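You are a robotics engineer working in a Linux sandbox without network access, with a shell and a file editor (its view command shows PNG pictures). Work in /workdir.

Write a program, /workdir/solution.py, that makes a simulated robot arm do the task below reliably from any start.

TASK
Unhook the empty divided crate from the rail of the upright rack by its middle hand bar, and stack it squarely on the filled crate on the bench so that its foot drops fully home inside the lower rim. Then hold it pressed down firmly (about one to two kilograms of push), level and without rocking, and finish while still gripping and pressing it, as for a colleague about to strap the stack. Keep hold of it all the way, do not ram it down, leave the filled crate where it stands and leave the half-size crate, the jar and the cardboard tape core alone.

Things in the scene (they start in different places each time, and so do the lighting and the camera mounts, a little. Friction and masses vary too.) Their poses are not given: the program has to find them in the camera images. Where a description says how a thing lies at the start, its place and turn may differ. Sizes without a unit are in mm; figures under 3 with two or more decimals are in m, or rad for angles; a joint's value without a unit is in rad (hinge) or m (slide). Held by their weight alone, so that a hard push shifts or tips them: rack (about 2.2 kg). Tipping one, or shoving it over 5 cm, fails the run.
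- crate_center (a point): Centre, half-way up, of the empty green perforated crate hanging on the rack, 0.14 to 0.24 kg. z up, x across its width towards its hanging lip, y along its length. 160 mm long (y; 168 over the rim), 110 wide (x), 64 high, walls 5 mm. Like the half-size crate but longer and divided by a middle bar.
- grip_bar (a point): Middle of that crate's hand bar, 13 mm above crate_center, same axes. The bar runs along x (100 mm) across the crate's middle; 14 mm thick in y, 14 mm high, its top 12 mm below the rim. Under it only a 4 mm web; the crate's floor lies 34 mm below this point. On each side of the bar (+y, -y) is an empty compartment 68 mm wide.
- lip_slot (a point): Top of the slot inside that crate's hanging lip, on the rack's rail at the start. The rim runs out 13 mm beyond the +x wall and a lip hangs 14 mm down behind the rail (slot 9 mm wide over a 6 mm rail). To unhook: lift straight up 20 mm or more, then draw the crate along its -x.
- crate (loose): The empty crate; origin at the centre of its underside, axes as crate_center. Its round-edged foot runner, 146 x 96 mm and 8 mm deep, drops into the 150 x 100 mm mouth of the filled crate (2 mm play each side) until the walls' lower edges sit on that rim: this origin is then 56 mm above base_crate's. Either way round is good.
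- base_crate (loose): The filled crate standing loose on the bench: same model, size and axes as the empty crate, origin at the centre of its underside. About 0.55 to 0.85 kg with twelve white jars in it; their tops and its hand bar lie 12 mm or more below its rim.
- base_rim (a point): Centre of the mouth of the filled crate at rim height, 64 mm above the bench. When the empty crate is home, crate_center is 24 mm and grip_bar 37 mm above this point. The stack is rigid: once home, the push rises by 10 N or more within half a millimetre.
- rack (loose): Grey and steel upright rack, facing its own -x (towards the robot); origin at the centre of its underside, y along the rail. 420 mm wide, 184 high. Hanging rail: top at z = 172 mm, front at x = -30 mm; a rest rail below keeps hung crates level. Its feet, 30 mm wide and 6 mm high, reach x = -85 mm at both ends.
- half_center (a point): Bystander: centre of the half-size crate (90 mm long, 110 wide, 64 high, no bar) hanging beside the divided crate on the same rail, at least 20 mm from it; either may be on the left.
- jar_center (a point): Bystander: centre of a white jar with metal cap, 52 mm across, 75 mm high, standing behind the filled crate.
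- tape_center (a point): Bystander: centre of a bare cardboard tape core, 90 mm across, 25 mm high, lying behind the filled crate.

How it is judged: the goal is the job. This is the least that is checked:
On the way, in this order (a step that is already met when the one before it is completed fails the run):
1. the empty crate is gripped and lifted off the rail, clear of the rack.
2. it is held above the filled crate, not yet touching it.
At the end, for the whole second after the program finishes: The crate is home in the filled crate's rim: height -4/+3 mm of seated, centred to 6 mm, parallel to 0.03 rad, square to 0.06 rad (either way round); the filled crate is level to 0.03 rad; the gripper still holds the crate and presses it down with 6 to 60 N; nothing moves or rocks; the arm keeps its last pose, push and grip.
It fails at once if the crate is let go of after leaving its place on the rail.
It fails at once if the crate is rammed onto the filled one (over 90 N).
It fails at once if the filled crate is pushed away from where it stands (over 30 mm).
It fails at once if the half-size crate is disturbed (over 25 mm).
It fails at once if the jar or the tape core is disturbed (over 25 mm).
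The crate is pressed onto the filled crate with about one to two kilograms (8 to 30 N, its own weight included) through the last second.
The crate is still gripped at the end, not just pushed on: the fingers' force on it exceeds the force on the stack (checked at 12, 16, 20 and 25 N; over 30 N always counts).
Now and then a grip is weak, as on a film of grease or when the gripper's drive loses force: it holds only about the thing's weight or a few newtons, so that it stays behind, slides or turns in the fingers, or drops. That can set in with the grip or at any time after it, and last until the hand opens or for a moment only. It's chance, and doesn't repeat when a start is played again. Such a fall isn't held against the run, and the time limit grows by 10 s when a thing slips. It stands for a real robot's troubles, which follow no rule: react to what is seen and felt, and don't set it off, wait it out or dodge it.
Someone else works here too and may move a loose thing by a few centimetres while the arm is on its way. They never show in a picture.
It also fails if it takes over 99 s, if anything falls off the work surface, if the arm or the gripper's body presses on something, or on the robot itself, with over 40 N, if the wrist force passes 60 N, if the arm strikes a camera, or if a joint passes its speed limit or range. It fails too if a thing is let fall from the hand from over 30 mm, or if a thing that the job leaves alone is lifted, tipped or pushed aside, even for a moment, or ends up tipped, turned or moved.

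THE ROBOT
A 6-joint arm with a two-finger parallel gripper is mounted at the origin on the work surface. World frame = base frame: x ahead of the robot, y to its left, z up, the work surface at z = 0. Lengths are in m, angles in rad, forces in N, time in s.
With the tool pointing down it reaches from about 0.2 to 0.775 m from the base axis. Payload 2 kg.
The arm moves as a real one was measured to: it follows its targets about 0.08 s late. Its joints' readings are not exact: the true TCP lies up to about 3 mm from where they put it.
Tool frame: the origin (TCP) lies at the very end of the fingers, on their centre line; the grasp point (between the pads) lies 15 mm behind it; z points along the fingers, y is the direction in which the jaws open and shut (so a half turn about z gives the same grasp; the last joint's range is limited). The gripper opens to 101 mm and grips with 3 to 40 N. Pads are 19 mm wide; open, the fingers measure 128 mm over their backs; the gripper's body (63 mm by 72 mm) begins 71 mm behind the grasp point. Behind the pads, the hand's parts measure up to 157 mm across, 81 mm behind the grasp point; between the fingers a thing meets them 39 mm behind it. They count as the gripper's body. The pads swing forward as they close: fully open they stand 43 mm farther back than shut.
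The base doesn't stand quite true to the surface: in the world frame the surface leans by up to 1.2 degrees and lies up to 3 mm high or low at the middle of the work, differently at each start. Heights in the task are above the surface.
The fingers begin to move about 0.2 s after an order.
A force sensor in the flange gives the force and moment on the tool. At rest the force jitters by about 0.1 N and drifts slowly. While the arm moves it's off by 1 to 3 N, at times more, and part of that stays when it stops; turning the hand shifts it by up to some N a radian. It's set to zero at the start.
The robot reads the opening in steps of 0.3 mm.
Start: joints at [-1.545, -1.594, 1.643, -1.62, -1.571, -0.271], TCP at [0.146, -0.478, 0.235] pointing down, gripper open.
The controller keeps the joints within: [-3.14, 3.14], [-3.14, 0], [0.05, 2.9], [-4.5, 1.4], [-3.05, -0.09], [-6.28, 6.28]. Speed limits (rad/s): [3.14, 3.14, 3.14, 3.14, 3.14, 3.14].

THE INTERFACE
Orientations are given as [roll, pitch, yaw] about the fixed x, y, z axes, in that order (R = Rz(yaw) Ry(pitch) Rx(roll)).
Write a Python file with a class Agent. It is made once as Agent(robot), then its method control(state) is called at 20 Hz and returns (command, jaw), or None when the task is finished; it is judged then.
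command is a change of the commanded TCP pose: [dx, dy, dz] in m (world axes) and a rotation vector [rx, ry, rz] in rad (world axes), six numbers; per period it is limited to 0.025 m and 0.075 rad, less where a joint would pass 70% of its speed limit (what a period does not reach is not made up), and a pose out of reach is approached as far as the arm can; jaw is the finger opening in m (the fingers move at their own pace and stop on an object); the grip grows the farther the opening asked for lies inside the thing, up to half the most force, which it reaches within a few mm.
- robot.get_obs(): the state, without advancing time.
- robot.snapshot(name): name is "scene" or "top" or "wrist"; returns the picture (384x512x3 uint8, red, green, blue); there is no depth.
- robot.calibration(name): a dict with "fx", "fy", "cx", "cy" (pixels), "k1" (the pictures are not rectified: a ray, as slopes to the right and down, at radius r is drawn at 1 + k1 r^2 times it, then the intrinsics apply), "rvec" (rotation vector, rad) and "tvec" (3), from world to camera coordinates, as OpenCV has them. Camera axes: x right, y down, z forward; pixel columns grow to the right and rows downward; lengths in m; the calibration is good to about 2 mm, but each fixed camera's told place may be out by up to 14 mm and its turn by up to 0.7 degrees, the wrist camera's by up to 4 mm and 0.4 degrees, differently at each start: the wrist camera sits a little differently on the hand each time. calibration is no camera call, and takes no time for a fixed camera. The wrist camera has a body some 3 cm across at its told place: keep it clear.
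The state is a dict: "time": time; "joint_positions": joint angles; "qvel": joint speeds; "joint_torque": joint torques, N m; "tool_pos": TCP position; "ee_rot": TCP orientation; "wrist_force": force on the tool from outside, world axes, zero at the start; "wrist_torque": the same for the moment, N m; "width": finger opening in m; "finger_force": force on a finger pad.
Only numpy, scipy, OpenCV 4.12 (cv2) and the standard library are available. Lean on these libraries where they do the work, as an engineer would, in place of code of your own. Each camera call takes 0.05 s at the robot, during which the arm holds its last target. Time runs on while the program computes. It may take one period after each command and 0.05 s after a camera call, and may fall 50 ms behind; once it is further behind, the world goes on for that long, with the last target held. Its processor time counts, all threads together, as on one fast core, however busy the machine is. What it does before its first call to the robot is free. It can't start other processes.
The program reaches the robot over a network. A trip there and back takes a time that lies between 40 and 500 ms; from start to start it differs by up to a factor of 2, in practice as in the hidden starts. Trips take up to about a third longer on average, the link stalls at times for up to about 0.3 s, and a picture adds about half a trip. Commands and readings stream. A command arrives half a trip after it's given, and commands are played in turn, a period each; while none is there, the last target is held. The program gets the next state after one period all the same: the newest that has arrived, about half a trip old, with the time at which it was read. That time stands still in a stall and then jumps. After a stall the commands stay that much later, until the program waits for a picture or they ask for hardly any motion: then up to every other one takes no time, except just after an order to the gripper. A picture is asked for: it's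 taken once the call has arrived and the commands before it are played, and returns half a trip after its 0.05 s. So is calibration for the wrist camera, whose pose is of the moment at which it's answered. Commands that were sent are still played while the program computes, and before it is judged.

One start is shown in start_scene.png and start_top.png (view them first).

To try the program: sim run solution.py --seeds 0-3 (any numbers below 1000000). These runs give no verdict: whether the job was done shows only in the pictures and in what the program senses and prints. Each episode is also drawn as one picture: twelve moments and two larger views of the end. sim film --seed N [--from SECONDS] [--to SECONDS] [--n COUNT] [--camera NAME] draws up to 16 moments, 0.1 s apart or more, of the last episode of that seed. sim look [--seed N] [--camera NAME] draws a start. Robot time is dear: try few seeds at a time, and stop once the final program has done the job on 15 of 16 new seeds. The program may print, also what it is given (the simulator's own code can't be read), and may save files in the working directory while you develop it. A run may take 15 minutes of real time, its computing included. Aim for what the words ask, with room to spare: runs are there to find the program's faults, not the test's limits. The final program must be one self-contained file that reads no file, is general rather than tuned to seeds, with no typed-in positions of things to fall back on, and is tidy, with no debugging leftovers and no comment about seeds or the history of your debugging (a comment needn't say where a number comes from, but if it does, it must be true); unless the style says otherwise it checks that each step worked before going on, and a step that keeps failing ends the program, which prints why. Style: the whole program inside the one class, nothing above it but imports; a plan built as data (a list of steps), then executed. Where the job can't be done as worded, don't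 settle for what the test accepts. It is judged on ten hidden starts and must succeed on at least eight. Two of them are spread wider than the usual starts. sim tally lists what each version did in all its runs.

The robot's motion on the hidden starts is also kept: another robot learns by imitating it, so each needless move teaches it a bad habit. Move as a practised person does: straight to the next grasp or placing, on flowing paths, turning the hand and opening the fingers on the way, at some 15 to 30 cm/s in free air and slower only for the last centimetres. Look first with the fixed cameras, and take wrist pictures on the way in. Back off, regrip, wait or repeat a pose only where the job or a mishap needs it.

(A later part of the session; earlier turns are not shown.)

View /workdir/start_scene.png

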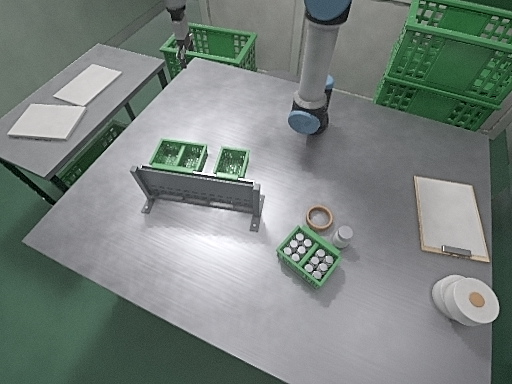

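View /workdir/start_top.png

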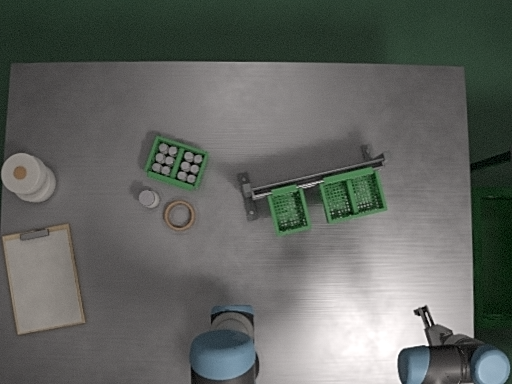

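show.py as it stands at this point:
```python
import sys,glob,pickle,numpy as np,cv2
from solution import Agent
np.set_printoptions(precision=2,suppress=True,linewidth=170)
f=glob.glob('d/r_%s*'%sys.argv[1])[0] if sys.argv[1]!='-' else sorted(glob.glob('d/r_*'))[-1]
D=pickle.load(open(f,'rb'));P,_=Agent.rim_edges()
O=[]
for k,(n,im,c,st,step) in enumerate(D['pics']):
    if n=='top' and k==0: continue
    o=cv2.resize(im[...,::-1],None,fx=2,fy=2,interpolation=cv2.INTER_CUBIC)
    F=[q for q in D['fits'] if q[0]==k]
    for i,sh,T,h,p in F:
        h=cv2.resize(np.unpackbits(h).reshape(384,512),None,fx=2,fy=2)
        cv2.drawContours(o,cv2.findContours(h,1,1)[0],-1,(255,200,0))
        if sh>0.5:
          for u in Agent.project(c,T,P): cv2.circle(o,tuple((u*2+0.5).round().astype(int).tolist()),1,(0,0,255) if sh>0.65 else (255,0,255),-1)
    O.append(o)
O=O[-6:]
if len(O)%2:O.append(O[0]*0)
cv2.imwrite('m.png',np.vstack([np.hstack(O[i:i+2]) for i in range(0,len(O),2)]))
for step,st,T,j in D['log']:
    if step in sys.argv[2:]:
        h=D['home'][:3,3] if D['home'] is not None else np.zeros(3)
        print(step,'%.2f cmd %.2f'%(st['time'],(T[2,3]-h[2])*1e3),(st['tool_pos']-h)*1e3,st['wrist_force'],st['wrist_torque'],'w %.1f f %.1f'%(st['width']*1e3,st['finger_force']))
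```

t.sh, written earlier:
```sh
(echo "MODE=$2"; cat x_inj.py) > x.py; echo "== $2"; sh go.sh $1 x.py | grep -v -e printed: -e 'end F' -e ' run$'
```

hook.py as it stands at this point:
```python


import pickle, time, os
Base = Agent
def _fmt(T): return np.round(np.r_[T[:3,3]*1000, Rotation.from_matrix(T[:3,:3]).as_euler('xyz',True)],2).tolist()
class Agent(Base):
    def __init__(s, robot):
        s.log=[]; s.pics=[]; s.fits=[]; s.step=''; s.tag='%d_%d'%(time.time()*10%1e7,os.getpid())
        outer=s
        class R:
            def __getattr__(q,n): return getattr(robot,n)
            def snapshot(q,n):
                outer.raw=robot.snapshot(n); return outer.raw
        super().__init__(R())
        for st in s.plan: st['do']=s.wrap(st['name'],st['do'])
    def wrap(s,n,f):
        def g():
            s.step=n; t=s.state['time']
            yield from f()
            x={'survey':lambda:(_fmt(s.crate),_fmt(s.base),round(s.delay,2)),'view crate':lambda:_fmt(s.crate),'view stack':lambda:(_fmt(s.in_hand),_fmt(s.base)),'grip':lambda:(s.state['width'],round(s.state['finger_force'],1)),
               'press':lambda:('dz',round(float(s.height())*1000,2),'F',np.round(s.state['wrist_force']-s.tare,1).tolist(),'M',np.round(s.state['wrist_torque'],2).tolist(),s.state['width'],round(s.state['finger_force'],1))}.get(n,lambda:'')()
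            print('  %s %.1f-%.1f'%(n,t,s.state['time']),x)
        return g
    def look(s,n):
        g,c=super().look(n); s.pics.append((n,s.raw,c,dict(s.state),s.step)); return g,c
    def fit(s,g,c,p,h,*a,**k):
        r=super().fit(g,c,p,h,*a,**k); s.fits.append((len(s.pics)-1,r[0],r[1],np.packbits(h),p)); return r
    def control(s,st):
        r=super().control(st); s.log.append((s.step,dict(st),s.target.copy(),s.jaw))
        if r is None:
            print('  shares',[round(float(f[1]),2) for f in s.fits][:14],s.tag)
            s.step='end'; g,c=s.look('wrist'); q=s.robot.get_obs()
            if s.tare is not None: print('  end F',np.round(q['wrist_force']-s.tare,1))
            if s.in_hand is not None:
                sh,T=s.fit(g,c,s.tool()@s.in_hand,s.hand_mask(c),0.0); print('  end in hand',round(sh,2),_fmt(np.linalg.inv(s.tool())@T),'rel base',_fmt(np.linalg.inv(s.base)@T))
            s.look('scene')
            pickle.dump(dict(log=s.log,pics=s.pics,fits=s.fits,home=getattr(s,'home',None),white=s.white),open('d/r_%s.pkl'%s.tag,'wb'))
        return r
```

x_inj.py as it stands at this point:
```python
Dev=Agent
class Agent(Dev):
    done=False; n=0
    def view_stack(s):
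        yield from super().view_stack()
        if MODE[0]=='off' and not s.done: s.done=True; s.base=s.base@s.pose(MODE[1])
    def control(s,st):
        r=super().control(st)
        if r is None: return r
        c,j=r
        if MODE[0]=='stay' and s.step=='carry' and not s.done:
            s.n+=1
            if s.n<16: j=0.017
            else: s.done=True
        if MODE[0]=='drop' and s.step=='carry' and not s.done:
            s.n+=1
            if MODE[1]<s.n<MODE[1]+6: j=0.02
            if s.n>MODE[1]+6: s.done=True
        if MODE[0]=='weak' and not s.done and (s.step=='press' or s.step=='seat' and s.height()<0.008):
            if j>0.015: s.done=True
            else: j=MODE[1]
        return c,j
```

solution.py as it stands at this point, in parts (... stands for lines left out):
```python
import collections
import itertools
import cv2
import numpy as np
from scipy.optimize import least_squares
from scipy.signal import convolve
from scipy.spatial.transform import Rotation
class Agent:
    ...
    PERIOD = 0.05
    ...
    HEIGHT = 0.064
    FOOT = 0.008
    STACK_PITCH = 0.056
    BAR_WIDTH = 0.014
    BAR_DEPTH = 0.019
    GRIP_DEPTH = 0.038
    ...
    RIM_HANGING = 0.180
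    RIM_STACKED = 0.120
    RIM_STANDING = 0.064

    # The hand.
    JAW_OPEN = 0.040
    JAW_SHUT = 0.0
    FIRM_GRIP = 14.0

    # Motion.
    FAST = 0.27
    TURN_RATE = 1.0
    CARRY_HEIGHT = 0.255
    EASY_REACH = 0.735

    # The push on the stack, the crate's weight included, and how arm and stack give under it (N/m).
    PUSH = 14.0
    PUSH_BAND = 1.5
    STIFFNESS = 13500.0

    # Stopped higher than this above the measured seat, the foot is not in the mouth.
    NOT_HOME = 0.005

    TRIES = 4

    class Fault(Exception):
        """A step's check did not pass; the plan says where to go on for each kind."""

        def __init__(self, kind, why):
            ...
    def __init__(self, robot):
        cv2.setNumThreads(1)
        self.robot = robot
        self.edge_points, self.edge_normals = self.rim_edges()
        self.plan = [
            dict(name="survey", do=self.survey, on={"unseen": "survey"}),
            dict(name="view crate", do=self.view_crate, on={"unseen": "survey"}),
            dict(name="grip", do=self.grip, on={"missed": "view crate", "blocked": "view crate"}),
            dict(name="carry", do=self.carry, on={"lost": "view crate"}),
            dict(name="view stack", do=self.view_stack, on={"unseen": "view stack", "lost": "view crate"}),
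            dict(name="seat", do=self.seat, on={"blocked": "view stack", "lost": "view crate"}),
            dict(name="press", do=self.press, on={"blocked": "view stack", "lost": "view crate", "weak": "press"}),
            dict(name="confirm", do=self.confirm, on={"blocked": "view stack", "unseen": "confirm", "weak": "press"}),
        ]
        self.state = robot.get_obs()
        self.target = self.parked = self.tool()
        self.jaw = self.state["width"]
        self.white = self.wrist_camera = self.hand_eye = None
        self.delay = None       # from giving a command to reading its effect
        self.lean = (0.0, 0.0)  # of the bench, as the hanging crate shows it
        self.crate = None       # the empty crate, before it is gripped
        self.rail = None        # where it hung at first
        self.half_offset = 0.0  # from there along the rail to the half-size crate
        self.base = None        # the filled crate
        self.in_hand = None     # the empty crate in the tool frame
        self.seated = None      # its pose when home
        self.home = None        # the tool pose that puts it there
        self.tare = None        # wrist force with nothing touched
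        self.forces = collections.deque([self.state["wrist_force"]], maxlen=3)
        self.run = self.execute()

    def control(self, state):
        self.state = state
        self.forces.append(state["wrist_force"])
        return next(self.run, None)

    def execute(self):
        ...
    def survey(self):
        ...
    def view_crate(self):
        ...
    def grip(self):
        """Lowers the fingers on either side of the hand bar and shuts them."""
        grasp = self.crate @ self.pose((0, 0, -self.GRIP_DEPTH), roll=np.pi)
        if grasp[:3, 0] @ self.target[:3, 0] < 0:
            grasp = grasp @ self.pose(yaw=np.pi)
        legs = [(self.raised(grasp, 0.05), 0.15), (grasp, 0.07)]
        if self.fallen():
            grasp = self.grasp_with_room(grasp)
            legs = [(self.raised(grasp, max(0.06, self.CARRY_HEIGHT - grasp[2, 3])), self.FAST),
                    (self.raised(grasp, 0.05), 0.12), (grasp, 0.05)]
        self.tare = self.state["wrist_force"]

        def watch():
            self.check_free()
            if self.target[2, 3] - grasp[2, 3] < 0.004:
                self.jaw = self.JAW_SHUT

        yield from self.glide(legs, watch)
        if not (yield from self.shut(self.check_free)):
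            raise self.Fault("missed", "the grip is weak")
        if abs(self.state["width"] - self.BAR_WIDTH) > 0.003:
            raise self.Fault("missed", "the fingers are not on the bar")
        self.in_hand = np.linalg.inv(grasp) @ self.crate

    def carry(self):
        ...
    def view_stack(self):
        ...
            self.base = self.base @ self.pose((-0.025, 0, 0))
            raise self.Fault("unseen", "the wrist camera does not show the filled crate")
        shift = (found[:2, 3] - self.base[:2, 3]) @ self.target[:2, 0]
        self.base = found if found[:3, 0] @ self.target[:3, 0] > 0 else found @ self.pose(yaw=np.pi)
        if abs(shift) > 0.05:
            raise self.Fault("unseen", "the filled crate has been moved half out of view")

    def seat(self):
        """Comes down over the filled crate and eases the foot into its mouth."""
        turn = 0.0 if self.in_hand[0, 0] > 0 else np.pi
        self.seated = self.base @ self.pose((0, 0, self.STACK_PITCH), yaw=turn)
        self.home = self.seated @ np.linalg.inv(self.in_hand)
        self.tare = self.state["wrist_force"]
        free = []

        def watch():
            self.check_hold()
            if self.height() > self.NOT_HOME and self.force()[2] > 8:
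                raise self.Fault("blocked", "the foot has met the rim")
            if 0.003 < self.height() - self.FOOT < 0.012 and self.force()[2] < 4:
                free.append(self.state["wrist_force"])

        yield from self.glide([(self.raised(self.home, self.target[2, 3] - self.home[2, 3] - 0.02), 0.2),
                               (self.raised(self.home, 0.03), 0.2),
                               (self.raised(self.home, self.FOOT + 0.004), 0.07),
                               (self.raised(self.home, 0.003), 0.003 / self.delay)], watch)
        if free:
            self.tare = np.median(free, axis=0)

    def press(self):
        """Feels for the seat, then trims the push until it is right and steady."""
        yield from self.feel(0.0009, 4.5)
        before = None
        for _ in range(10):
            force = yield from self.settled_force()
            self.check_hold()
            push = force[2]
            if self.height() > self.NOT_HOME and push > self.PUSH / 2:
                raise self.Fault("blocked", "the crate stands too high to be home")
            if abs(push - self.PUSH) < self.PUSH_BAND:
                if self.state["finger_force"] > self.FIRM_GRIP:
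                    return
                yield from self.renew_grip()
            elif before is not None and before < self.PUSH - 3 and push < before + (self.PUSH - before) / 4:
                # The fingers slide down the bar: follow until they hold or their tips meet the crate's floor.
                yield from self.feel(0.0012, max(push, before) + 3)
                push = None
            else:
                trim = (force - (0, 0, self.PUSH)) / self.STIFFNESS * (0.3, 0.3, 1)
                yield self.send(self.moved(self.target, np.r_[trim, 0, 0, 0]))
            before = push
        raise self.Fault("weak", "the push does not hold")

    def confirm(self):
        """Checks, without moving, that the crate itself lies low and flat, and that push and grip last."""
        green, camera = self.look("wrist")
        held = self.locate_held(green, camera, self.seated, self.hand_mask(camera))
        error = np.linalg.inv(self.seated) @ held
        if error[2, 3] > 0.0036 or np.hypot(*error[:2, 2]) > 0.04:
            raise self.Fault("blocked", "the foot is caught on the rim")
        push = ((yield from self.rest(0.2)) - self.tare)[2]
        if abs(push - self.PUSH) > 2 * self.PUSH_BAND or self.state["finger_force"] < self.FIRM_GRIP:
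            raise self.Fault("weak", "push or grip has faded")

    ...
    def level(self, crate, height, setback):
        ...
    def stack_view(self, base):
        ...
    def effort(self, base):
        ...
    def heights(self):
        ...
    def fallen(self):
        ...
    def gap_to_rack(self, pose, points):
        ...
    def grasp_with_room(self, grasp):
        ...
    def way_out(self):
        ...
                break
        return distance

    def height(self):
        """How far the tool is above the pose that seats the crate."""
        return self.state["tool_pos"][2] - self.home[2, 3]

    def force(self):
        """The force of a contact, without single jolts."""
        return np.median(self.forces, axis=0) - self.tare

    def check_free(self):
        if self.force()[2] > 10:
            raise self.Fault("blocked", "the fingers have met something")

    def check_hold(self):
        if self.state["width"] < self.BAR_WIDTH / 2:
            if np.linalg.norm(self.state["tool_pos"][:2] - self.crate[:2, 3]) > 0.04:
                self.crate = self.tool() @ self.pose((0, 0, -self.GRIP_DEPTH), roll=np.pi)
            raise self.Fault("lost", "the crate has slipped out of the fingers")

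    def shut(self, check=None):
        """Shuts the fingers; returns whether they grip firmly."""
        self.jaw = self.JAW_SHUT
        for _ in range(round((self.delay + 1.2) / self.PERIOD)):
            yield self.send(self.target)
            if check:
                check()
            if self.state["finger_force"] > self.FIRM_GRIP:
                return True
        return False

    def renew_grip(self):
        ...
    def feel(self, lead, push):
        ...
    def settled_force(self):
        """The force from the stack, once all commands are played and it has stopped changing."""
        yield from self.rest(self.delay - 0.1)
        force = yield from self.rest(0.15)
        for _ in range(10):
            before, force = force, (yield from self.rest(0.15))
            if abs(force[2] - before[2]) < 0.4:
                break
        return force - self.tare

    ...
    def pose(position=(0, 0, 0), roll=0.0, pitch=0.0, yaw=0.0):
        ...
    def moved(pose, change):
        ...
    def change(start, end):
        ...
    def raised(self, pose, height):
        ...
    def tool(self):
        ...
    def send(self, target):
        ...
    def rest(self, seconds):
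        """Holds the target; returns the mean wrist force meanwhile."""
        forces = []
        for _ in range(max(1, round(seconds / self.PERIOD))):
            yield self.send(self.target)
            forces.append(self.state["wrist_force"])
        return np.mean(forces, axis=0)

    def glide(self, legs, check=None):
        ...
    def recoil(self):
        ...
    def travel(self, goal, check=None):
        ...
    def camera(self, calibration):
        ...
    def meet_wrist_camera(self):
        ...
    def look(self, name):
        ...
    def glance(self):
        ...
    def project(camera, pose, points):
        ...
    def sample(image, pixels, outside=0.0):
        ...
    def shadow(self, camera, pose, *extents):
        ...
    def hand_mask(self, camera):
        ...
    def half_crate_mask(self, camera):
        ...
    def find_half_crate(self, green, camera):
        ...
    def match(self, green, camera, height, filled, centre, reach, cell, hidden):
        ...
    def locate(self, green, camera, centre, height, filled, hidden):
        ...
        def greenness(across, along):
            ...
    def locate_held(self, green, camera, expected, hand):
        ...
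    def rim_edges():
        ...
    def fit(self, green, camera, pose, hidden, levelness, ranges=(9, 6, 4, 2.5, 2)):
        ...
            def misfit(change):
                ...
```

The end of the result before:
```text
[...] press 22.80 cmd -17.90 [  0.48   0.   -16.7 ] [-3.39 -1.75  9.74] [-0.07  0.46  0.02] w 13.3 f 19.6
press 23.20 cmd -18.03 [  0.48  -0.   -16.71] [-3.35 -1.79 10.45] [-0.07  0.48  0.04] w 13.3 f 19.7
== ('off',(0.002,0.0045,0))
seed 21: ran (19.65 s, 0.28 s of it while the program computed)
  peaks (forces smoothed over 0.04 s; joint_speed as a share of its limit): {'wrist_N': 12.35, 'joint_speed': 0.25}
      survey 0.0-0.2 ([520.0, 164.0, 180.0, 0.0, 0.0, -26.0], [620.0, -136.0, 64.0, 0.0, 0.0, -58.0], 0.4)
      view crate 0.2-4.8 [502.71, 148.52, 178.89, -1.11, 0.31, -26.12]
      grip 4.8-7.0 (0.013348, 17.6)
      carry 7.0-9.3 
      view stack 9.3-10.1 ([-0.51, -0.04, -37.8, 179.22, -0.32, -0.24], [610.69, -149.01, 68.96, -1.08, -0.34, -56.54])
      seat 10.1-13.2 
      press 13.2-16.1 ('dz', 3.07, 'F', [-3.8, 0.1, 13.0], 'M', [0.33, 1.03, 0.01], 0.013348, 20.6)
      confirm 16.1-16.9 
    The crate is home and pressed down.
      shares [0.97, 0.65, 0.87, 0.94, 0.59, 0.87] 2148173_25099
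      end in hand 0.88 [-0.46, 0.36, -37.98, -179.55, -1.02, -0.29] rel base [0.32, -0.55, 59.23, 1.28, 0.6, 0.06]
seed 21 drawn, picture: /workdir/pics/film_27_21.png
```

```bash
cd /workdir; python3 show.py - seat press | tail -n 92 | awk 'NR%2==0' | head -34; python3 - <<'E'
import glob,pickle,numpy as np
np.set_printoptions(precision=1,suppress=True,linewidth=200)
print('push at heights 8,7,6,5,4,3,2')
for f in sorted(glob.glob('d/r_*')):
    D=pickle.load(open(f,'rb'))
    if D['home'] is None: continue
    k=max(i for i,l in enumerate(D['log']) if l[0] in('view stack','carry'))
    L=[l[1] for l in D['log'][k:] if l[0] in('seat','press')];h=np.array([l['tool_pos'][2]-D['home'][2,3] for l in L])*1e3;F=np.array([l['wrist_force'][2] for l in L])
    F-=np.median(F[(h>11)&(h<20)]);print(f[4:-4],np.array([F[np.abs(h-x)<.5].max(initial=-9) for x in(10,9,8,7,6,5,4,3,2)]),'%.1f'%h[-1])
E
```

```text
seat 11.50 cmd 25.07 [ -0.1    0.24 115.6 ] [-1.38  0.74 -1.76] [-0.04 -0.02 -0.  ] w 13.3 f 17.4
seat 11.60 cmd 17.72 [ 0.02 -0.05 95.9 ] [-0.64  1.85 -0.1 ] [ 0.05  0.01 -0.  ] w 13.3 f 17.4
seat 11.70 cmd 13.32 [ 0.   -0.02 75.93] [ 1.25  0.7  -1.6 ] [ 0.03  0.02 -0.03] w 13.3 f 17.4
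seat 11.80 cmd 11.20 [-0.05  0.03 56.41] [-0.3  -0.37 -0.23] [0.03 0.02 0.01] w 13.3 f 17.4
seat 11.90 cmd 10.28 [-0.17  0.08 39.32] [-0.13  0.41 -2.54] [ 0.02  0.02 -0.02] w 13.3 f 17.4
seat 12.00 cmd 9.53 [-0.23  0.11 26.76] [-0.09  0.98 -1.25] [ 0.02  0.02 -0.01] w 13.3 f 17.4
seat 12.10 cmd 8.78 [-0.22  0.1  18.68] [ 0.07  0.28 -0.69] [0.05 0.   0.01] w 13.3 f 17.4
seat 12.20 cmd 8.03 [-0.18  0.08 13.83] [-0.14  1.07 -1.73] [-0.    0.01  0.  ] w 13.3 f 17.4
seat 12.30 cmd 7.28 [-0.16  0.07 11.33] [ 0.35  0.27 -1.31] [ 0.03  0.   -0.03] w 13.3 f 17.4
seat 12.40 cmd 6.53 [-0.12  0.06 10.23] [ 0.16  0.42 -1.37] [0.01 0.   0.  ] w 13.3 f 17.4
seat 12.50 cmd 5.78 [-0.1   0.05  9.49] [ 0.19  0.51 -0.86] [ 0.04  0.02 -0.02] w 13.3 f 17.4
seat 12.60 cmd 5.03 [-0.1   0.05  8.75] [ 0.46  0.32 -0.89] [ 0.03  0.02 -0.02] w 13.3 f 17.4
seat 12.70 cmd 4.28 [-0.09  0.05  8.  ] [-0.27  0.6  -1.02] [ 0.04  0.01 -0.  ] w 13.3 f 17.4
seat 12.80 cmd 3.62 [-0.09  0.05  7.25] [-0.05  0.78 -0.77] [ 0.05  0.   -0.02] w 13.3 f 17.4
seat 12.90 cmd 3.18 [-0.09  0.05  6.51] [-0.24  0.21 -1.03] [ 0.04 -0.01 -0.  ] w 13.3 f 17.4
seat 13.00 cmd 3.02 [-0.09  0.04  5.77] [-0.67  0.32  0.44] [ 0.03  0.15 -0.02] w 13.3 f 17.6
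seat 13.10 cmd 3.00 [-0.09 -0.04  5.21] [-1.82  0.08  3.01] [ 0.1   0.55 -0.04] w 13.3 f 18.0
press 13.20 cmd 2.89 [-0.01 -0.11  4.65] [-2.2  -0.27  4.8 ] [ 0.11  0.61 -0.01] w 13.3 f 18.4
press 13.30 cmd 2.89 [ 0.06 -0.17  4.13] [-2.9  -0.13  5.98] [0.09 0.66 0.02] w 13.3 f 18.8
press 13.40 cmd 2.89 [ 0.1  -0.21  3.74] [-2.49 -0.04  6.43] [0.08 0.66 0.03] w 13.3 f 19.2
press 13.50 cmd 2.89 [ 0.11 -0.23  3.54] [-2.55 -0.63  6.12] [0.02 0.64 0.02] w 13.3 f 19.5
press 13.60 cmd 2.89 [ 0.12 -0.24  3.5 ] [-2.63 -0.36  6.3 ] [ 0.05  0.66 -0.01] w 13.3 f 19.5
press 13.70 cmd 2.89 [ 0.12 -0.24  3.42] [-2.64 -0.43  6.25] [0.04 0.66 0.  ] w 13.3 f 19.6
press 13.80 cmd 2.41 [ 0.12 -0.24  3.41] [-2.5  -0.48  6.46] [0.03 0.68 0.01] w 13.3 f 19.7
press 13.90 cmd 2.41 [ 0.12 -0.24  3.42] [-2.41 -0.38  6.17] [0.04 0.66 0.01] w 13.3 f 19.7
press 14.00 cmd 2.41 [ 0.12 -0.24  3.41] [-2.78 -0.38  6.3 ] [0.04 0.67 0.01] w 13.3 f 19.7
press 14.10 cmd 2.41 [ 0.12 -0.24  3.42] [-2.51 -0.56  6.41] [0.03 0.68 0.01] w 13.3 f 19.7
press 14.20 cmd 2.41 [ 0.12 -0.24  3.41] [-2.73 -0.35  6.14] [0.03 0.65 0.01] w 13.3 f 19.7
press 14.30 cmd 2.41 [ 0.14 -0.27  3.22] [-3.64  0.01  9.19] [0.14 0.85 0.02] w 13.3 f 20.2
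press 14.40 cmd 2.41 [ 0.17 -0.28  3.19] [-3.44  0.11  9.39] [0.17 0.9  0.02] w 13.3 f 20.2
press 14.50 cmd 2.41 [ 0.17 -0.28  3.19] [-3.36  0.    9.09] [0.17 0.87 0.03] w 13.3 f 20.2
press 14.60 cmd 2.14 [ 0.17 -0.28  3.19] [-3.31  0.13  9.03] [ 0.17  0.89 -0.  ] w 13.3 f 20.2
press 14.70 cmd 2.14 [ 0.17 -0.28  3.19] [-3.29  0.07  8.82] [0.18 0.89 0.02] w 13.3 f 20.2
press 14.80 cmd 2.14 [ 0.17 -0.28  3.19] [-3.31 -0.12  9.19] [0.16 0.87 0.02] w 13.3 f 20.2
push at heights 8,7,6,5,4,3,2
2139860_4848 [-0.2  0.2  0.2  0.2  0.   0.1  0.3  0.4  7.6] 1.4
2141395_5669 [-0.1  0.3  0.4  0.4  0.2  0.2  0.1  4.2 12.8] 2.1
2141604_6459 [ 0.8  1.   0.9  0.6  0.5  0.5  0.8  1.3 13.7] 1.3
2141606_6463 [-0.2  0.2  0.3  0.7  1.   0.6  0.4  0.7  3.8] 1.0
2142426_9958 [0.5 0.5 0.6 0.8 0.9 0.8 0.6 0.7 5.4] 1.3
2142426_9960 [ 0.3 -0.1 -0.  -0.4  0.2  0.5  0.4  0.2  4. ] 0.9
2142426_9961 [0.3 0.3 0.7 0.4 0.5 0.7 0.9 2.6 5.7] 1.3
2142427_9956 [0.6 0.6 0.6 0.8 0.6 0.6 0.9 0.9 0.9] 0.7
2142599_10589 [-0.1  0.3  0.2  0.3  0.4  0.7  0.5  0.8  0.9] 0.8
2142605_10613 [0.  0.4 0.7 0.5 0.4 0.7 0.5 0.3 2.8] 0.9
2142612_10616 [ 0.3  0.2 -0.3 -0.3 -0.3  0.2  0.3  3.5 13. ] 1.6
2142649_10849 [ 0.4  0.4  0.7  0.6  0.6  0.5  0.6  4.2 13.4] 1.8
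2143900_16330 [ 0.3  0.1  0.4  0.1  0.4  0.1 -0.3  0.  16.9] 1.5
2144332_17268 [0.4 0.2 0.4 0.7 0.6 0.9 1.  0.8 1.8] 0.8
2144559_18162 [ 0.5  0.5  0.5  0.   0.5  0.7  0.7 14.6 -9. ] 2.9
2145014_19840 [ 0.8  0.2 -0.1  0.1  0.2  0.5  0.5  0.5  8.7] 0.2
2146610_21362 [0.3 0.1 0.4 0.3 0.3 0.1 0.2 0.4 0.6] 0.1
2147080_22260 [0.9 0.7 0.9 0.9 0.9 0.3 0.7 2.2 3.7] 0.6
2147896_24227 [0.6 0.9 1.  1.  0.8 0.8 1.1 3.  2.8] -16.7
2148173_25099 [ 0.3  0.6  0.5  0.8  1.7  6.1  7.7 13.1 -9. ] 3.1
```

```bash
cd /workdir; python3 - <<'E'
s=open('solution.py').read()
def rep(a,b):
    global s
    assert a in s,a
    s=s.replace(a,b)
rep("""    # Stopped higher than this above the measured seat, the foot is not in the mouth.
    NOT_HOME = 0.005
""","""    # A contact higher than this above the measured seat is the foot on the rim.
    NOT_HOME = 0.004
""")
rep("    FIRM_GRIP = 14.0\n","    FIRM_GRIP = 14.0\n    SENSOR_TO_FOOT = 0.30\n")
rep("""        self.tare = None        # wrist force with nothing touched
        self.forces = collections.deque([self.state["wrist_force"]], maxlen=3)
""","""        self.nudges = []        # one for each time the foot caught, away from that side
        self.tare = None        # wrist force and moment with nothing touched
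        self.loads = collections.deque([self.load()], maxlen=3)
""")
rep("""self.forces.append(state["wrist_force"])""","self.loads.append(self.load())")
rep("""self.tare = self.state["wrist_force"]""","self.tare = self.load()")
a=s.index("    def seat(self)");b=s.index("    def press(self)")
s=s[:a]+'''    def seat(self):
        """Comes down over the filled crate and eases the foot into its mouth."""
        turn = 0.0 if self.in_hand[0, 0] > 0 else np.pi
        self.seated = self.base @ self.pose((0, 0, self.STACK_PITCH), yaw=turn)
        # A first catch is put down to something having moved, which the new picture has shown.
        self.seated[:2, 3] += sum(self.nudges[1:])
        self.home = self.seated @ np.linalg.inv(self.in_hand)
        self.tare = self.load()
        free = []

        def watch():
            self.check_contact()
            if 0.003 < self.height() - self.FOOT < 0.012:
                free.append(self.load())
                self.tare = np.median(free, axis=0)

        yield from self.glide([(self.raised(self.home, self.target[2, 3] - self.home[2, 3] - 0.02), 0.2),
                               (self.raised(self.home, 0.03), 0.2),
                               (self.raised(self.home, self.FOOT + 0.004), 0.07),
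                               (self.raised(self.home, 0.003), 0.003 / self.delay)], watch)

'''+s[b:]
rep("""            force = yield from self.settled_force()
            self.check_hold()
            push = force[2]
            if self.height() > self.NOT_HOME and push > self.PUSH / 2:
                raise self.Fault("blocked", "the crate stands too high to be home")
""","""            force = yield from self.settled_force()
            self.check_contact()
            push = force[2]
""")
rep("error[2, 3] > 0.0036","error[2, 3] > 0.003")
rep('''    def force(self):
        """The force of a contact, without single jolts."""
        return np.median(self.forces, axis=0) - self.tare
''','''    def load(self):
        return np.r_[self.state["wrist_force"], self.state["wrist_torque"]]

    def contact(self):
        """Force and moment from whatever is touched, without single jolts."""
        return np.median(self.loads, axis=0) - self.tare
''')
rep("self.force()","self.contact()")
rep('''    def shut(self''','''    def check_contact(self):
        """The crate is still held, and its foot is not pushing on anything above the seat."""
        self.check_hold()
        fx, fy, push, mx, my, _ = self.contact()
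        if self.height() > self.NOT_HOME and push > (4 if self.height() < self.FOOT + 0.003 else 8):
            side = np.array([-my - self.SENSOR_TO_FOOT * fx, mx - self.SENSOR_TO_FOOT * fy])
            self.nudges.append(-0.002 * side / (np.linalg.norm(side) + 1e-9))
            raise self.Fault("blocked", "the foot has met the rim")

    def shut(self''')
rep('''        while self.contact()[2] < push:
            self.check_hold()
            if self.height() < -0.04:
                raise self.Fault("void", "nothing is felt under the crate")
            yield self.send(self.raised(self.target, -lead / self.delay * self.PERIOD))
''','''        while self.contact()[2] < push:
            if self.height() < -0.04:
                raise self.Fault("void", "nothing is felt under the crate")
            yield self.send(self.raised(self.target, -lead / self.delay * self.PERIOD))
            self.check_contact()
''')
rep("        return force - self.tare","        return (force - self.tare)[:3]")
rep('''"""Holds the target; returns the mean wrist force meanwhile."""
        forces = []''','''"""Holds the target; returns the mean load on the wrist meanwhile."""
        loads = []''')
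rep('''            forces.append(self.state["wrist_force"])
        return np.mean(forces, axis=0)''','''            loads.append(self.load())
        return np.mean(loads, axis=0)''')
open('solution.py','w').write(s)
E
sed -i "s/\['wrist_force'\]-s.tare,/['wrist_force']-s.tare[:3],/g" hook.py
sed -i "s/        if MODE\[0\]=='off' and/        if MODE[0]=='bias': s.base=s.base@s.pose(MODE[1])\n&/" x_inj.py
sh t.sh 21 "('bias',(0.002,0.0045,0))"; cat solution.py
```

```text
== ('bias',(0.002,0.0045,0))
seed 21: ran (37.96 s, 0.72 s of it while the program computed)
  peaks (forces smoothed over 0.04 s; joint_speed as a share of its limit): {'wrist_N': 23.92, 'joint_speed': 0.25}
      survey 0.0-0.2 ([520.0, 164.0, 180.0, 0.0, 0.0, -26.0], [620.0, -136.0, 64.0, 0.0, 0.0, -58.0], 0.4)
      view crate 0.2-4.8 [502.68, 148.47, 178.93, -1.0, 0.33, -26.11]
      grip 4.8-7.0 (0.013348, 17.6)
      carry 7.0-9.3 
      view stack 9.3-10.1 ([-0.51, -0.13, -37.8, 179.03, -0.33, -0.23], [610.65, -149.08, 68.91, -1.01, -0.27, -56.51])
      seat 10.1-13.1 
    'press' at 13.2 s: the foot has met the rim
      view stack 13.2-15.7 ([-0.48, -0.03, -37.79, 179.23, -0.37, -0.22], [611.98, -149.01, 68.94, -0.99, -0.25, -56.18])
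    'seat' at 18.8 s: the foot has met the rim
      view stack 18.8-21.3 ([-0.49, -0.12, -37.81, 179.11, -0.48, -0.26], [613.15, -148.93, 68.99, -0.99, -0.22, -55.86])
    'seat' at 24.3 s: the foot has met the rim
      view stack 24.3-26.7 ([-0.55, -0.02, -37.8, 179.12, -0.06, -0.2], [613.97, -149.79, 68.68, -1.0, -0.23, -55.6])
    'seat' at 29.8 s: the foot has met the rim
      view stack 29.8-32.3 ([-0.59, -0.19, -37.86, 178.95, -0.42, -0.29], [615.3, -149.74, 68.91, -1.01, -0.22, -55.31])
    Giving up at 'seat': the foot has met the rim
      shares [0.97, 0.65, 0.9, 0.92, 0.59, 0.87, 0.93, 0.67, 0.86, 0.91, 0.65, 0.83, 0.95, 0.61] 2148813_26006
      end in hand 0.87 [-0.65, -0.31, -38.0, 178.65, -0.42, -0.17] rel base [1.79, -0.84, 64.97, -0.31, 0.02, -0.12]
seed 21 drawn, picture: /workdir/pics/film_28_21.png
import collections
import itertools

import cv2
import numpy as np
from scipy.optimize import least_squares
from scipy.signal import convolve
from scipy.spatial.transform import Rotation


class Agent:
    """Unhooks the empty crate, stacks it on the filled one and holds it pressed down.

    Poses are 4x4 matrices. A crate's frame has its origin at the centre of its rim,
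    z up, x towards its hanging lip.
    """

    PERIOD = 0.05

    # The crate; depths are below its rim.
    HEIGHT = 0.064
    FOOT = 0.008
    STACK_PITCH = 0.056
    BAR_WIDTH = 0.014
    BAR_DEPTH = 0.019
    GRIP_DEPTH = 0.038

    # Heights of a crate's rim above the bench.
    RIM_HANGING = 0.180
    RIM_STACKED = 0.120
    RIM_STANDING = 0.064

    # The hand.
    JAW_OPEN = 0.040
    JAW_SHUT = 0.0
    FIRM_GRIP = 14.0
    SENSOR_TO_FOOT = 0.30

    # Motion.
    FAST = 0.27
    TURN_RATE = 1.0
    CARRY_HEIGHT = 0.255
    EASY_REACH = 0.735

    # The push on the stack, the crate's weight included, and how arm and stack give under it (N/m).
    PUSH = 14.0
    PUSH_BAND = 1.5
    STIFFNESS = 13500.0

    # A contact higher than this above the measured seat is the foot on the rim.
    NOT_HOME = 0.004

    TRIES = 4

    class Fault(Exception):
        """A step's check did not pass; the plan says where to go on for each kind."""

        def __init__(self, kind, why):
            super().__init__(why)
            self.kind = kind

    # ------------------------------------------------------------------ the plan

    def __init__(self, robot):
        cv2.setNumThreads(1)
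        self.robot = robot
        self.edge_points, self.edge_normals = self.rim_edges()
        self.plan = [
            dict(name="survey", do=self.survey, on={"unseen": "survey"}),
            dict(name="view crate", do=self.view_crate, on={"unseen": "survey"}),
            dict(name="grip", do=self.grip, on={"missed": "view crate", "blocked": "view crate"}),
            dict(name="carry", do=self.carry, on={"lost": "view crate"}),
            dict(name="view stack", do=self.view_stack, on={"unseen": "view stack", "lost": "view crate"}),
            dict(name="seat", do=self.seat, on={"blocked": "view stack", "lost": "view crate"}),
            dict(name="press", do=self.press, on={"blocked": "view stack", "lost": "view crate", "weak": "press"}),
            dict(name="confirm", do=self.confirm, on={"blocked": "view stack", "unseen": "confirm", "weak": "press"}),
        ]
        self.state = robot.get_obs()
        self.target = self.parked = self.tool()
        self.jaw = self.state["width"]
        self.white = self.wrist_camera = self.hand_eye = None
        self.delay = None       # from giving a command to reading its effect
        self.lean = (0.0, 0.0)  # of the bench, as the hanging crate shows it
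        self.crate = None       # the empty crate, before it is gripped
        self.rail = None        # where it hung at first
        self.half_offset = 0.0  # from there along the rail to the half-size crate
        self.base = None        # the filled crate
        self.in_hand = None     # the empty crate in the tool frame
        self.seated = None      # its pose when home
        self.home = None        # the tool pose that puts it there
        self.nudges = []        # one for each time the foot caught, away from that side
        self.tare = None        # wrist force and moment with nothing touched
        self.loads = collections.deque([self.load()], maxlen=3)
        self.run = self.execute()

    def control(self, state):
        self.state = state
        self.loads.append(self.load())
        return next(self.run, None)

    def execute(self):
        names = [step["name"] for step in self.plan]
        faults = dict.fromkeys(names, 0)
        index = 0
        while index < len(self.plan):
            step = self.plan[index]
            try:
                yield from step["do"]()
                index += 1
            except self.Fault as fault:
                faults[step["name"]] += 1
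                if fault.kind not in step["on"] or faults[step["name"]] >= self.TRIES:
                    print(f"Giving up at '{step['name']}': {fault}")
                    return
                print(f"'{step['name']}' at {self.state['time']:.1f} s: {fault}")
                index = names.index(step["on"][fault.kind])
        print("The crate is home and pressed down.")

    # ------------------------------------------------------------------ the steps

    def survey(self):
        """Finds both crates roughly with the top camera, the arm out of its view."""
        if self.hand_eye is None:
            self.meet_wrist_camera()
        else:
            yield from self.travel(self.parked)
        green, camera = self.look("top")
        bench = (0.50, 0.0), (0.42, 0.68), 0.004, self.half_crate_mask(camera)
        base_score, self.base = self.match(green, camera, self.RIM_STANDING, True, *bench)
        score, self.crate = max((self.match(green, camera, height, False, *bench) for height in self.heights()),
                                key=lambda result: result[0])
        if base_score < 0.3 or score < 0.7:
            raise self.Fault("unseen", "the top camera does not show both crates")
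        if self.crate[:2, 0] @ self.crate[:2, 3] < 0:
            self.crate = self.crate @ self.pose(yaw=np.pi)
        if self.rail is None:
            self.half_offset = self.find_half_crate(green, camera)

    def view_crate(self):
        """Measures the empty crate from above it: on the rail or, after a fall, lower down."""
        self.jaw = self.JAW_OPEN
        yield from self.travel(self.level(self.crate, max(self.crate[2, 3], self.RIM_HANGING) + 0.06, 0.035))
        green, camera = self.glance()
        hidden = self.hand_mask(camera) | self.half_crate_mask(camera)
        for height in self.heights():
            share, found = self.locate(green, camera, self.crate[:2, 3], height, False, hidden)
            if share > (0.6 if height == self.RIM_HANGING else 0.5):
                break
        else:
            raise self.Fault("unseen", "the wrist camera does not show the empty crate upright")
        self.crate = found
        if self.rail is None:
            self.rail = found
            self.lean = found[:2, 2]

    def grip(self):
        """Lowers the fingers on either side of the hand bar and shuts them."""
        grasp = self.crate @ self.pose((0, 0, -self.GRIP_DEPTH), roll=np.pi)
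        if grasp[:3, 0] @ self.target[:3, 0] < 0:
            grasp = grasp @ self.pose(yaw=np.pi)
        legs = [(self.raised(grasp, 0.05), 0.15), (grasp, 0.07)]
        if self.fallen():
            grasp = self.grasp_with_room(grasp)
            legs = [(self.raised(grasp, max(0.06, self.CARRY_HEIGHT - grasp[2, 3])), self.FAST),
                    (self.raised(grasp, 0.05), 0.12), (grasp, 0.05)]
        self.tare = self.load()

        def watch():
            self.check_free()
            if self.target[2, 3] - grasp[2, 3] < 0.004:
                self.jaw = self.JAW_SHUT

        yield from self.glide(legs, watch)
        if not (yield from self.shut(self.check_free)):
            raise self.Fault("missed", "the grip is weak")
        if abs(self.state["width"] - self.BAR_WIDTH) > 0.003:
            raise self.Fault("missed", "the fingers are not on the bar")
        self.in_hand = np.linalg.inv(grasp) @ self.crate

    def carry(self):
        """Lifts the lip off the rail, draws back and flies over the rack towards the filled crate."""
        self.base = min((self.base, self.base @ self.pose(yaw=np.pi)), key=self.effort)
        back = np.r_[-self.rail[:3, 0], 0, 0, 0]
        if self.fallen():
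            lifted = self.raised(self.target, 0.02)
            clear = self.moved(lifted, back * self.way_out())
            legs = [(lifted, 0.07), (clear, 0.12)]
        else:
            lifted = self.raised(self.target, 0.038)
            clear = self.moved(lifted, back * 0.035)
            legs = [(lifted, 0.08)]
        legs += [(self.raised(clear, self.CARRY_HEIGHT - clear[2, 3]), 0.17), (self.stack_view(self.base), self.FAST)]
        yield from self.glide(legs, self.check_hold)

    def view_stack(self):
        """Measures the held and the filled crate in one picture, so that the camera's errors cancel."""
        yield from self.travel(self.stack_view(self.base), self.check_hold)
        green, camera = self.glance()
        self.check_hold()
        hand = self.hand_mask(camera)
        held = self.locate_held(green, camera, self.tool() @ self.in_hand, hand)
        hidden = (hand | self.shadow(camera, held, (-0.059, 0.068), (-0.084, 0.084), (-0.022, 0))
                  | self.shadow(camera, held, (-0.055, 0.055), (-0.080, 0.080), (-self.HEIGHT, 0)))
        share, found = self.locate(green, camera, self.base[:2, 3], self.RIM_STANDING, True, hidden)
        if share < 0.5:
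            self.base = self.base @ self.pose((-0.025, 0, 0))
            raise self.Fault("unseen", "the wrist camera does not show the filled crate")
        shift = (found[:2, 3] - self.base[:2, 3]) @ self.target[:2, 0]
        self.base = found if found[:3, 0] @ self.target[:3, 0] > 0 else found @ self.pose(yaw=np.pi)
        if abs(shift) > 0.05:
            raise self.Fault("unseen", "the filled crate has been moved half out of view")

    def seat(self):
        """Comes down over the filled crate and eases the foot into its mouth."""
        turn = 0.0 if self.in_hand[0, 0] > 0 else np.pi
        self.seated = self.base @ self.pose((0, 0, self.STACK_PITCH), yaw=turn)
        # A first catch is put down to something having moved, which the new picture has shown.
        self.seated[:2, 3] += sum(self.nudges[1:])
        self.home = self.seated @ np.linalg.inv(self.in_hand)
        self.tare = self.load()
        free = []

        def watch():
            self.check_contact()
            if 0.003 < self.height() - self.FOOT < 0.012:
                free.append(self.load())
                self.tare = np.median(free, axis=0)

        yield from self.glide([(self.raised(self.home, self.target[2, 3] - self.home[2, 3] - 0.02), 0.2),
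                               (self.raised(self.home, 0.03), 0.2),
                               (self.raised(self.home, self.FOOT + 0.004), 0.07),
                               (self.raised(self.home, 0.003), 0.003 / self.delay)], watch)

    def press(self):
        """Feels for the seat, then trims the push until it is right and steady."""
        yield from self.feel(0.0009, 4.5)
        before = None
        for _ in range(10):
            force = yield from self.settled_force()
            self.check_contact()
            push = force[2]
            if abs(push - self.PUSH) < self.PUSH_BAND:
                if self.state["finger_force"] > self.FIRM_GRIP:
                    return
                yield from self.renew_grip()
            elif before is not None and before < self.PUSH - 3 and push < before + (self.PUSH - before) / 4:
                # The fingers slide down the bar: follow until they hold or their tips meet the crate's floor.
                yield from self.feel(0.0012, max(push, before) + 3)
                push = None
            else:
                trim = (force - (0, 0, self.PUSH)) / self.STIFFNESS * (0.3, 0.3, 1)
                yield self.send(self.moved(self.target, np.r_[trim, 0, 0, 0]))
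            before = push
        raise self.Fault("weak", "the push does not hold")

    def confirm(self):
        """Checks, without moving, that the crate itself lies low and flat, and that push and grip last."""
        green, camera = self.look("wrist")
        held = self.locate_held(green, camera, self.seated, self.hand_mask(camera))
        error = np.linalg.inv(self.seated) @ held
        if error[2, 3] > 0.003 or np.hypot(*error[:2, 2]) > 0.04:
            raise self.Fault("blocked", "the foot is caught on the rim")
        push = ((yield from self.rest(0.2)) - self.tare)[2]
        if abs(push - self.PUSH) > 2 * self.PUSH_BAND or self.state["finger_force"] < self.FIRM_GRIP:
            raise self.Fault("weak", "push or grip has faded")

    # ------------------------------------------------------------------ helpers of the steps

    def level(self, crate, height, setback):
        """Tool pose pointing straight down, in line with a crate and set back from it."""
        yaw = np.arctan2(crate[1, 0], crate[0, 0])
        return self.pose((*crate[:2, 3], height), yaw=yaw) @ self.pose((-setback, 0, 0), roll=np.pi)

    def stack_view(self, base):
        """Tool pose from which the wrist camera sees the filled crate past the held one."""
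        return self.level(base, self.CARRY_HEIGHT, 0.085)

    def effort(self, base):
        """How awkward it is to come to the filled crate this way round."""
        view = self.stack_view(base)
        turn = np.linalg.norm(self.change(self.target, view)[3:])
        return turn + 60 * max(0.0, np.hypot(*view[:2, 3]) - self.EASY_REACH)

    def heights(self):
        """Where the empty crate's rim can be: it only leaves the rail once it has been gripped."""
        return (self.RIM_HANGING,) if self.in_hand is None else (self.RIM_HANGING, self.RIM_STANDING, self.RIM_STACKED)

    def fallen(self):
        return self.crate[2, 3] < self.rail[2, 3] - 0.03

    def gap_to_rack(self, pose, points):
        """Least level distance of some points from the rack and the half-size crate on it."""
< truncated lines 314-391 >
        """The force from the stack, once all commands are played and it has stopped changing."""
        yield from self.rest(self.delay - 0.1)
        force = yield from self.rest(0.15)
        for _ in range(10):
            before, force = force, (yield from self.rest(0.15))
            if abs(force[2] - before[2]) < 0.4:
                break
        return (force - self.tare)[:3]

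    # ------------------------------------------------------------------ motion

    @staticmethod
    def pose(position=(0, 0, 0), roll=0.0, pitch=0.0, yaw=0.0):
        result = np.eye(4)
        result[:3, :3] = Rotation.from_euler("xyz", [roll, pitch, yaw]).as_matrix()
        result[:3, 3] = position
        return result

    @staticmethod
    def moved(pose, change):
        """The pose shifted and turned about its own origin, by six numbers in world axes."""
        result = pose.copy()
        result[:3, 3] += change[:3]
        result[:3, :3] = cv2.Rodrigues(np.asarray(change[3:], float))[0] @ pose[:3, :3]
        return result

    @staticmethod
    def change(start, end):
        turn = Rotation.from_matrix(end[:3, :3] @ start[:3, :3].T).as_rotvec()
        return np.r_[end[:3, 3] - start[:3, 3], turn]

    def raised(self, pose, height):
        return self.moved(pose, (0, 0, height, 0, 0, 0))

    def tool(self):
        return self.pose(self.state["tool_pos"], *self.state["ee_rot"])

    def send(self, target):
        command = self.change(self.target, target)
        self.target = target
        return command, self.jaw

    def rest(self, seconds):
        """Holds the target; returns the mean load on the wrist meanwhile."""
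        loads = []
        for _ in range(max(1, round(seconds / self.PERIOD))):
            yield self.send(self.target)
            loads.append(self.load())
        return np.mean(loads, axis=0)

    def glide(self, legs, check=None):
        """Follows (pose, speed) legs in one motion, with rounded corners and a soft start and stop."""
        start = self.target
        times, knots = [0.0], [np.zeros(6)]
        for pose, speed in legs:
            knot = self.change(start, pose)
            leg = knot - knots[-1]
            # Near full stretch the elbow would have to turn too fast.
            speed = min(speed, max(0.08, 3.5 * (0.79 - np.hypot(*pose[:2, 3]))))
            times.append(times[-1] + max(np.linalg.norm(leg[:3]) / speed, np.linalg.norm(leg[3:]) / self.TURN_RATE, 1e-3))
            knots.append(knot)
        window = np.hanning(11)[1:-1]
        ticks = np.arange(2 - len(window), times[-1] / self.PERIOD + len(window)) * self.PERIOD
        path = np.column_stack([np.interp(ticks, times, column) for column in np.transpose(knots)])
        for point in convolve(path, window[:, None] / window.sum(), mode="valid"):
            previous = self.target
            yield self.send(self.moved(start, point))
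            try:
                if check:
                    check()
            except self.Fault as fault:
                if fault.kind == "blocked":
                    yield from self.recoil()
                else:
                    pace = self.change(previous, self.target)
                    for share in (0.8, 0.6, 0.4, 0.2):
                        yield self.send(self.moved(self.target, pace * share))
                raise

    def recoil(self):
        """Takes back at once the commands that ran on past a contact."""
        back = np.clip(self.state["tool_pos"][2] + 0.002 - self.target[2, 3], 0, 0.05)
        for _ in range(3):
            yield self.send(self.raised(self.target, back / 3))

    def travel(self, goal, check=None):
        """Goes to a pose above everything on the bench, rising first if need be, and steadies for a picture."""
        legs = [(goal, self.FAST)]
        if self.target[2, 3] < self.RIM_HANGING + 0.045:
            legs.insert(0, (self.raised(self.target, goal[2, 3] - 0.015 - self.target[2, 3]), 0.15))
        if np.abs(self.change(self.target, goal)).max() > 1e-4:
            yield from self.glide(legs, check)
        yield from self.rest(0.1)

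    # ------------------------------------------------------------------ vision

    def camera(self, calibration):
        view = self.moved(np.eye(4), np.r_[calibration["tvec"], calibration["rvec"]])
        return dict(calibration, view=view)

    def meet_wrist_camera(self):
        """Notes where the camera sits on the resting hand, and how long the link takes to answer."""
        asked = self.state["time"]
        self.wrist_camera = self.camera(self.robot.calibration("wrist"))
        self.state = self.robot.get_obs()
        self.hand_eye = self.wrist_camera["view"] @ self.tool()
        self.delay = float(np.clip(self.state["time"] - asked + 0.2, 0.3, 0.8))

    def look(self, name):
        """A picture, as (how much greener than grey, the same from 0 to 1), and its camera."""
        if name == "wrist":
            picture = self.robot.snapshot(name)
            self.state = self.robot.get_obs()
            camera = dict(self.wrist_camera, view=self.hand_eye @ np.linalg.inv(self.tool()))
        else:
            picture = self.robot.snapshot(name)
            camera = self.camera(self.robot.calibration(name))
        picture = picture.astype(np.float32)
        if name == "top":
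            middle = picture[100:280:4, 100:400:4].reshape(-1, 3) + 1
            self.white = np.median(middle / middle.mean(axis=1, keepdims=True), axis=0)
        picture /= self.white
        weights = np.float32([-0.5, 1, -0.5])
        share = cv2.GaussianBlur(picture @ weights / (picture[..., 1] + 25), (0, 0), 0.7)
        # Undoing part of the gamma keeps edges from shifting towards their darker side.
        excess = cv2.pow(picture / 128, 1.4) @ weights * 128
        return (excess, np.clip((share - 0.04) / 0.12, 0, 1)), camera

    def glance(self):
        """A wrist picture in free air, where the arm also shows whether it has reached its target."""
        seen = self.look("wrist")
        if np.abs(self.change(self.target, self.tool())).max() > 0.001:
            self.target = self.tool()
        return seen

    @staticmethod
    def project(camera, pose, points):
        """Pixels of points given in the frame of a pose."""
        view = camera["view"] @ pose
        seen = points @ view[:3, :3].T + view[:3, 3]
        slopes = np.clip(seen[..., :2] / np.maximum(seen[..., 2:], 1e-3), -1.5, 1.5)
        slopes = slopes * (1 + camera["k1"] * (slopes ** 2).sum(axis=-1, keepdims=True))
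        return slopes * (camera["fx"], camera["fy"]) + (camera["cx"], camera["cy"])

    @staticmethod
    def sample(image, pixels, outside=0.0):
        return cv2.remap(image, pixels.astype(np.float32), None, cv2.INTER_LINEAR, borderValue=outside)

    def shadow(self, camera, pose, *extents):
        """Mask of the pixels that a box covers."""
        corners = self.project(camera, pose, np.array(list(itertools.product(*extents))))
        mask = np.zeros((384, 512), np.uint8)
        cv2.fillConvexPoly(mask, cv2.convexHull(corners.round().astype(np.int32)), 1)
        return cv2.dilate(mask, np.ones((5, 5), np.uint8))

    def hand_mask(self, camera):
        tool, half = self.tool(), self.state["width"] / 2
        mask = self.shadow(camera, tool, (-0.032, 0.032), (-0.036, 0.036), (-0.12, -0.086))
        for side in (-1, 1):
            mask |= self.shadow(camera, tool, (-0.009, 0.009), (side * half, side * (half + 0.014)), (-0.05, 0.0))
            mask |= self.shadow(camera, tool, (-0.011, 0.011), (side * 0.005, side * (half + 0.026)), (-0.09, -0.048))
        return mask

    def half_crate_mask(self, camera):
        if self.rail is None:
            return np.zeros((384, 512), np.uint8)
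        return self.shadow(camera, self.rail, (-0.06, 0.07), self.half_offset + np.array([-0.05, 0.05]), (-self.HEIGHT, 0))

    def find_half_crate(self, green, camera):
        """Its offset along the rail from the divided crate: the greenest stretch beside it."""
        x, y = np.mgrid[-0.055:0.056:0.01, -0.045:0.046:0.005]
        offsets = np.outer((-1, 1), np.arange(0.15, 0.29, 0.004)).ravel()
        return max(offsets, key=lambda offset: self.sample(
            green[1], self.project(camera, self.crate, np.dstack([x, y + offset, np.zeros_like(x)]))).mean())

    def match(self, green, camera, height, filled, centre, reach, cell, hidden):
        """Rough pose of a level crate: a template slid over the picture as seen on its rim's plane."""
        x, y = np.meshgrid(*(np.arange(c - r, c + r, cell) for c, r in zip(centre, reach)), indexing="ij")
        pixels = self.project(camera, np.eye(4), np.dstack([x, y, np.full_like(x, height)]))
        plane = self.sample((green[1] - 0.5) * (1 - hidden), pixels)
        n = int(0.12 / cell)
        a, b = np.mgrid[-n:n + 1, -n:n + 1] * cell
        best = -np.inf, None
        for yaw in np.radians(np.arange(-90, 90, 4)):
            across, along = np.abs(a * np.cos(yaw) + b * np.sin(yaw)), np.abs(b * np.cos(yaw) - a * np.sin(yaw))
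            beyond = np.maximum(across - 0.063, along - 0.084)
            rim = (beyond < 0) & ((beyond > -0.010) | (along < 0.007))
            around = (beyond > 0.004) & (beyond < 0.018)
            inside = (beyond < -0.018) & (along > 0.013)
            template = rim / rim.sum() - around / around.sum() + (-0.6 if filled else 0.6) * inside / inside.sum()
            scores = cv2.matchTemplate(plane, template.astype(np.float32), cv2.TM_CCORR)
            i, j = np.unravel_index(scores.argmax(), scores.shape)
            if scores[i, j] > best[0]:
                best = scores[i, j], self.pose((x[i + n, j + n], y[i + n, j + n], height), yaw=yaw)
        return best

    def locate(self, green, camera, centre, height, filled, hidden):
        """Share of agreeing edges and exact pose of a divided crate near a place; no share if it is something else."""
        _, rough = self.match(green, camera, height, filled, centre, (0.24, 0.24), 0.003, hidden)
        guesses = [rough @ self.pose(yaw=yaw) @ self.pose((-0.004, 0, 0)) for yaw in (0, np.pi)]
        share, found = max((self.fit(green, camera, guess, hidden, 200.0 if filled else 60.0) for guess in guesses),
                           key=lambda result: result[0])

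        def greenness(across, along):
            x, y = np.meshgrid(np.arange(-across, across, 0.001), np.linspace(-along, along, 25))
            pixels = self.project(camera, found, np.dstack([x, y, np.full_like(x, -0.012)]))
            values = self.sample(green[1], pixels)[self.sample(hidden, pixels, 1) == 0]
            return values if values.size else np.zeros(1)

        solid_bar = np.percentile(greenness(0.035, 0.003), 5) > 0.4
        has_jars = greenness(0.04, 0.065).mean() < 0.65
        plausible = abs(found[2, 3] - height) < 0.03 and found[2, 2] > 0.97
        return (share if solid_bar and has_jars == filled and plausible else 0.0), found

    def locate_held(self, green, camera, expected, hand):
        """Pose of the held crate, which may have slid or turned in the fingers. Updates in_hand."""
        tool = self.tool()
        share, held = self.fit(green, camera, expected, hand, 0.0)
        if share < 0.65:
            about_bar = self.pose((0, 0, -self.BAR_DEPTH), roll=np.pi, yaw=0.0 if self.in_hand[0, 0] > 0 else np.pi)
            guesses = [tool @ self.pose((0, 0, -behind_tips), pitch=pitch) @ about_bar
                       for behind_tips in (0.0, 0.01, 0.02, 0.03) for pitch in np.radians(np.arange(-36, 37, 9))]
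            _, rough = max((self.fit(green, camera, guess, hand, 0.0, (12, 6, 3)) for guess in guesses),
                           key=lambda result: result[0])
            share, held = max((share, held), self.fit(green, camera, rough, hand, 0.0), key=lambda result: result[0])
        if share < 0.35:
            raise self.Fault("unseen", "the crate cannot be made out in the hand")
        self.in_hand = np.linalg.inv(tool) @ held
        return held

    @staticmethod
    def rim_edges():
        """Points on the edges of the rim's top face, and the directions leading off it."""
        edges = [((-59, -80), (-59, 80), (-1, 0)), ((-50, -71), (-50, 71), (1, 0)), ((68, -67), (68, 67), (1, 0))]
        for s in (-1, 1):
            edges += [((-56, 84 * s), (52, 84 * s), (0, s)), ((-46, 75 * s), (46, 75 * s), (0, -s)),
                      ((50, 11 * s), (50, 67 * s), (-1, 0)), ((57, 70 * s), (66, 70 * s), (0, s)),
                      ((55, 77 * s), (55, 82 * s), (1, 0))]
        points, normals = [], []
        for start, end, normal in edges:
            count = int(np.hypot(*np.subtract(end, start)) / 2.5) + 1
            points += list(np.linspace((*start, 0), (*end, 0), count) / 1000)
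            normals += [(*normal, 0.0)] * count
        return np.array(points), np.array(normals)

    def fit(self, green, camera, pose, hidden, levelness, ranges=(9, 6, 4, 2.5, 2)):
        """Fits the rim's edges to the picture. Returns the share of them that agree, and the pose.

        levelness (pixels per radian) pulls the rim parallel to the bench.
        """
        points, normals = self.edge_points, self.edge_normals
        for reach in ranges:
            pixels = self.project(camera, pose, points)
            along = self.project(camera, pose, points + np.cross(normals, (0, 0, 1e-3))) - pixels
            along /= np.linalg.norm(along, axis=1, keepdims=True) + 1e-9
            across = along[:, ::-1] * (1, -1)
            outward = self.project(camera, pose, points + normals * 1e-3) - pixels
            across *= np.sign((across * outward).sum(axis=1, keepdims=True))
            offsets = np.arange(-reach - 1, reach + 1.1, 0.25)
            lines = pixels[:, None] + offsets[:, None] * across[:, None]
            profiles = np.mean([self.sample(green[0], lines + k * along[:, None]) for k in (-1, 0, 1)], axis=0)
            drops = cv2.GaussianBlur(profiles[:, :-8] - profiles[:, 8:], (5, 1), 1.5)
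            peak = drops.argmax(axis=1)
            visible = self.sample(hidden, pixels[:, None], 1)[:, 0] == 0
            used = visible & (drops.max(axis=1) > 6) & (peak > 0) & (peak < drops.shape[1] - 1)
            if used.sum() < 40:
                return 0.0, pose
            seen = (pixels + offsets[peak + 4, None] * across)[used]

            def misfit(change):
                trial = self.moved(pose, change)
                gaps = ((self.project(camera, trial, points[used]) - seen) * across[used]).sum(axis=1)
                return np.r_[gaps, np.tile((trial[:2, 2] - self.lean) * levelness / 5, 25)]

            result = least_squares(misfit, np.zeros(6), loss="cauchy", f_scale=reach / 4,
                                   x_scale=[1, 1, 1, 10, 10, 10], ftol=1e-3, max_nfev=10)
            pose = self.moved(pose, result.x)
        return (np.abs(result.fun[:used.sum()]) < 0.7).sum() / max(visible.sum(), 120), pose
```

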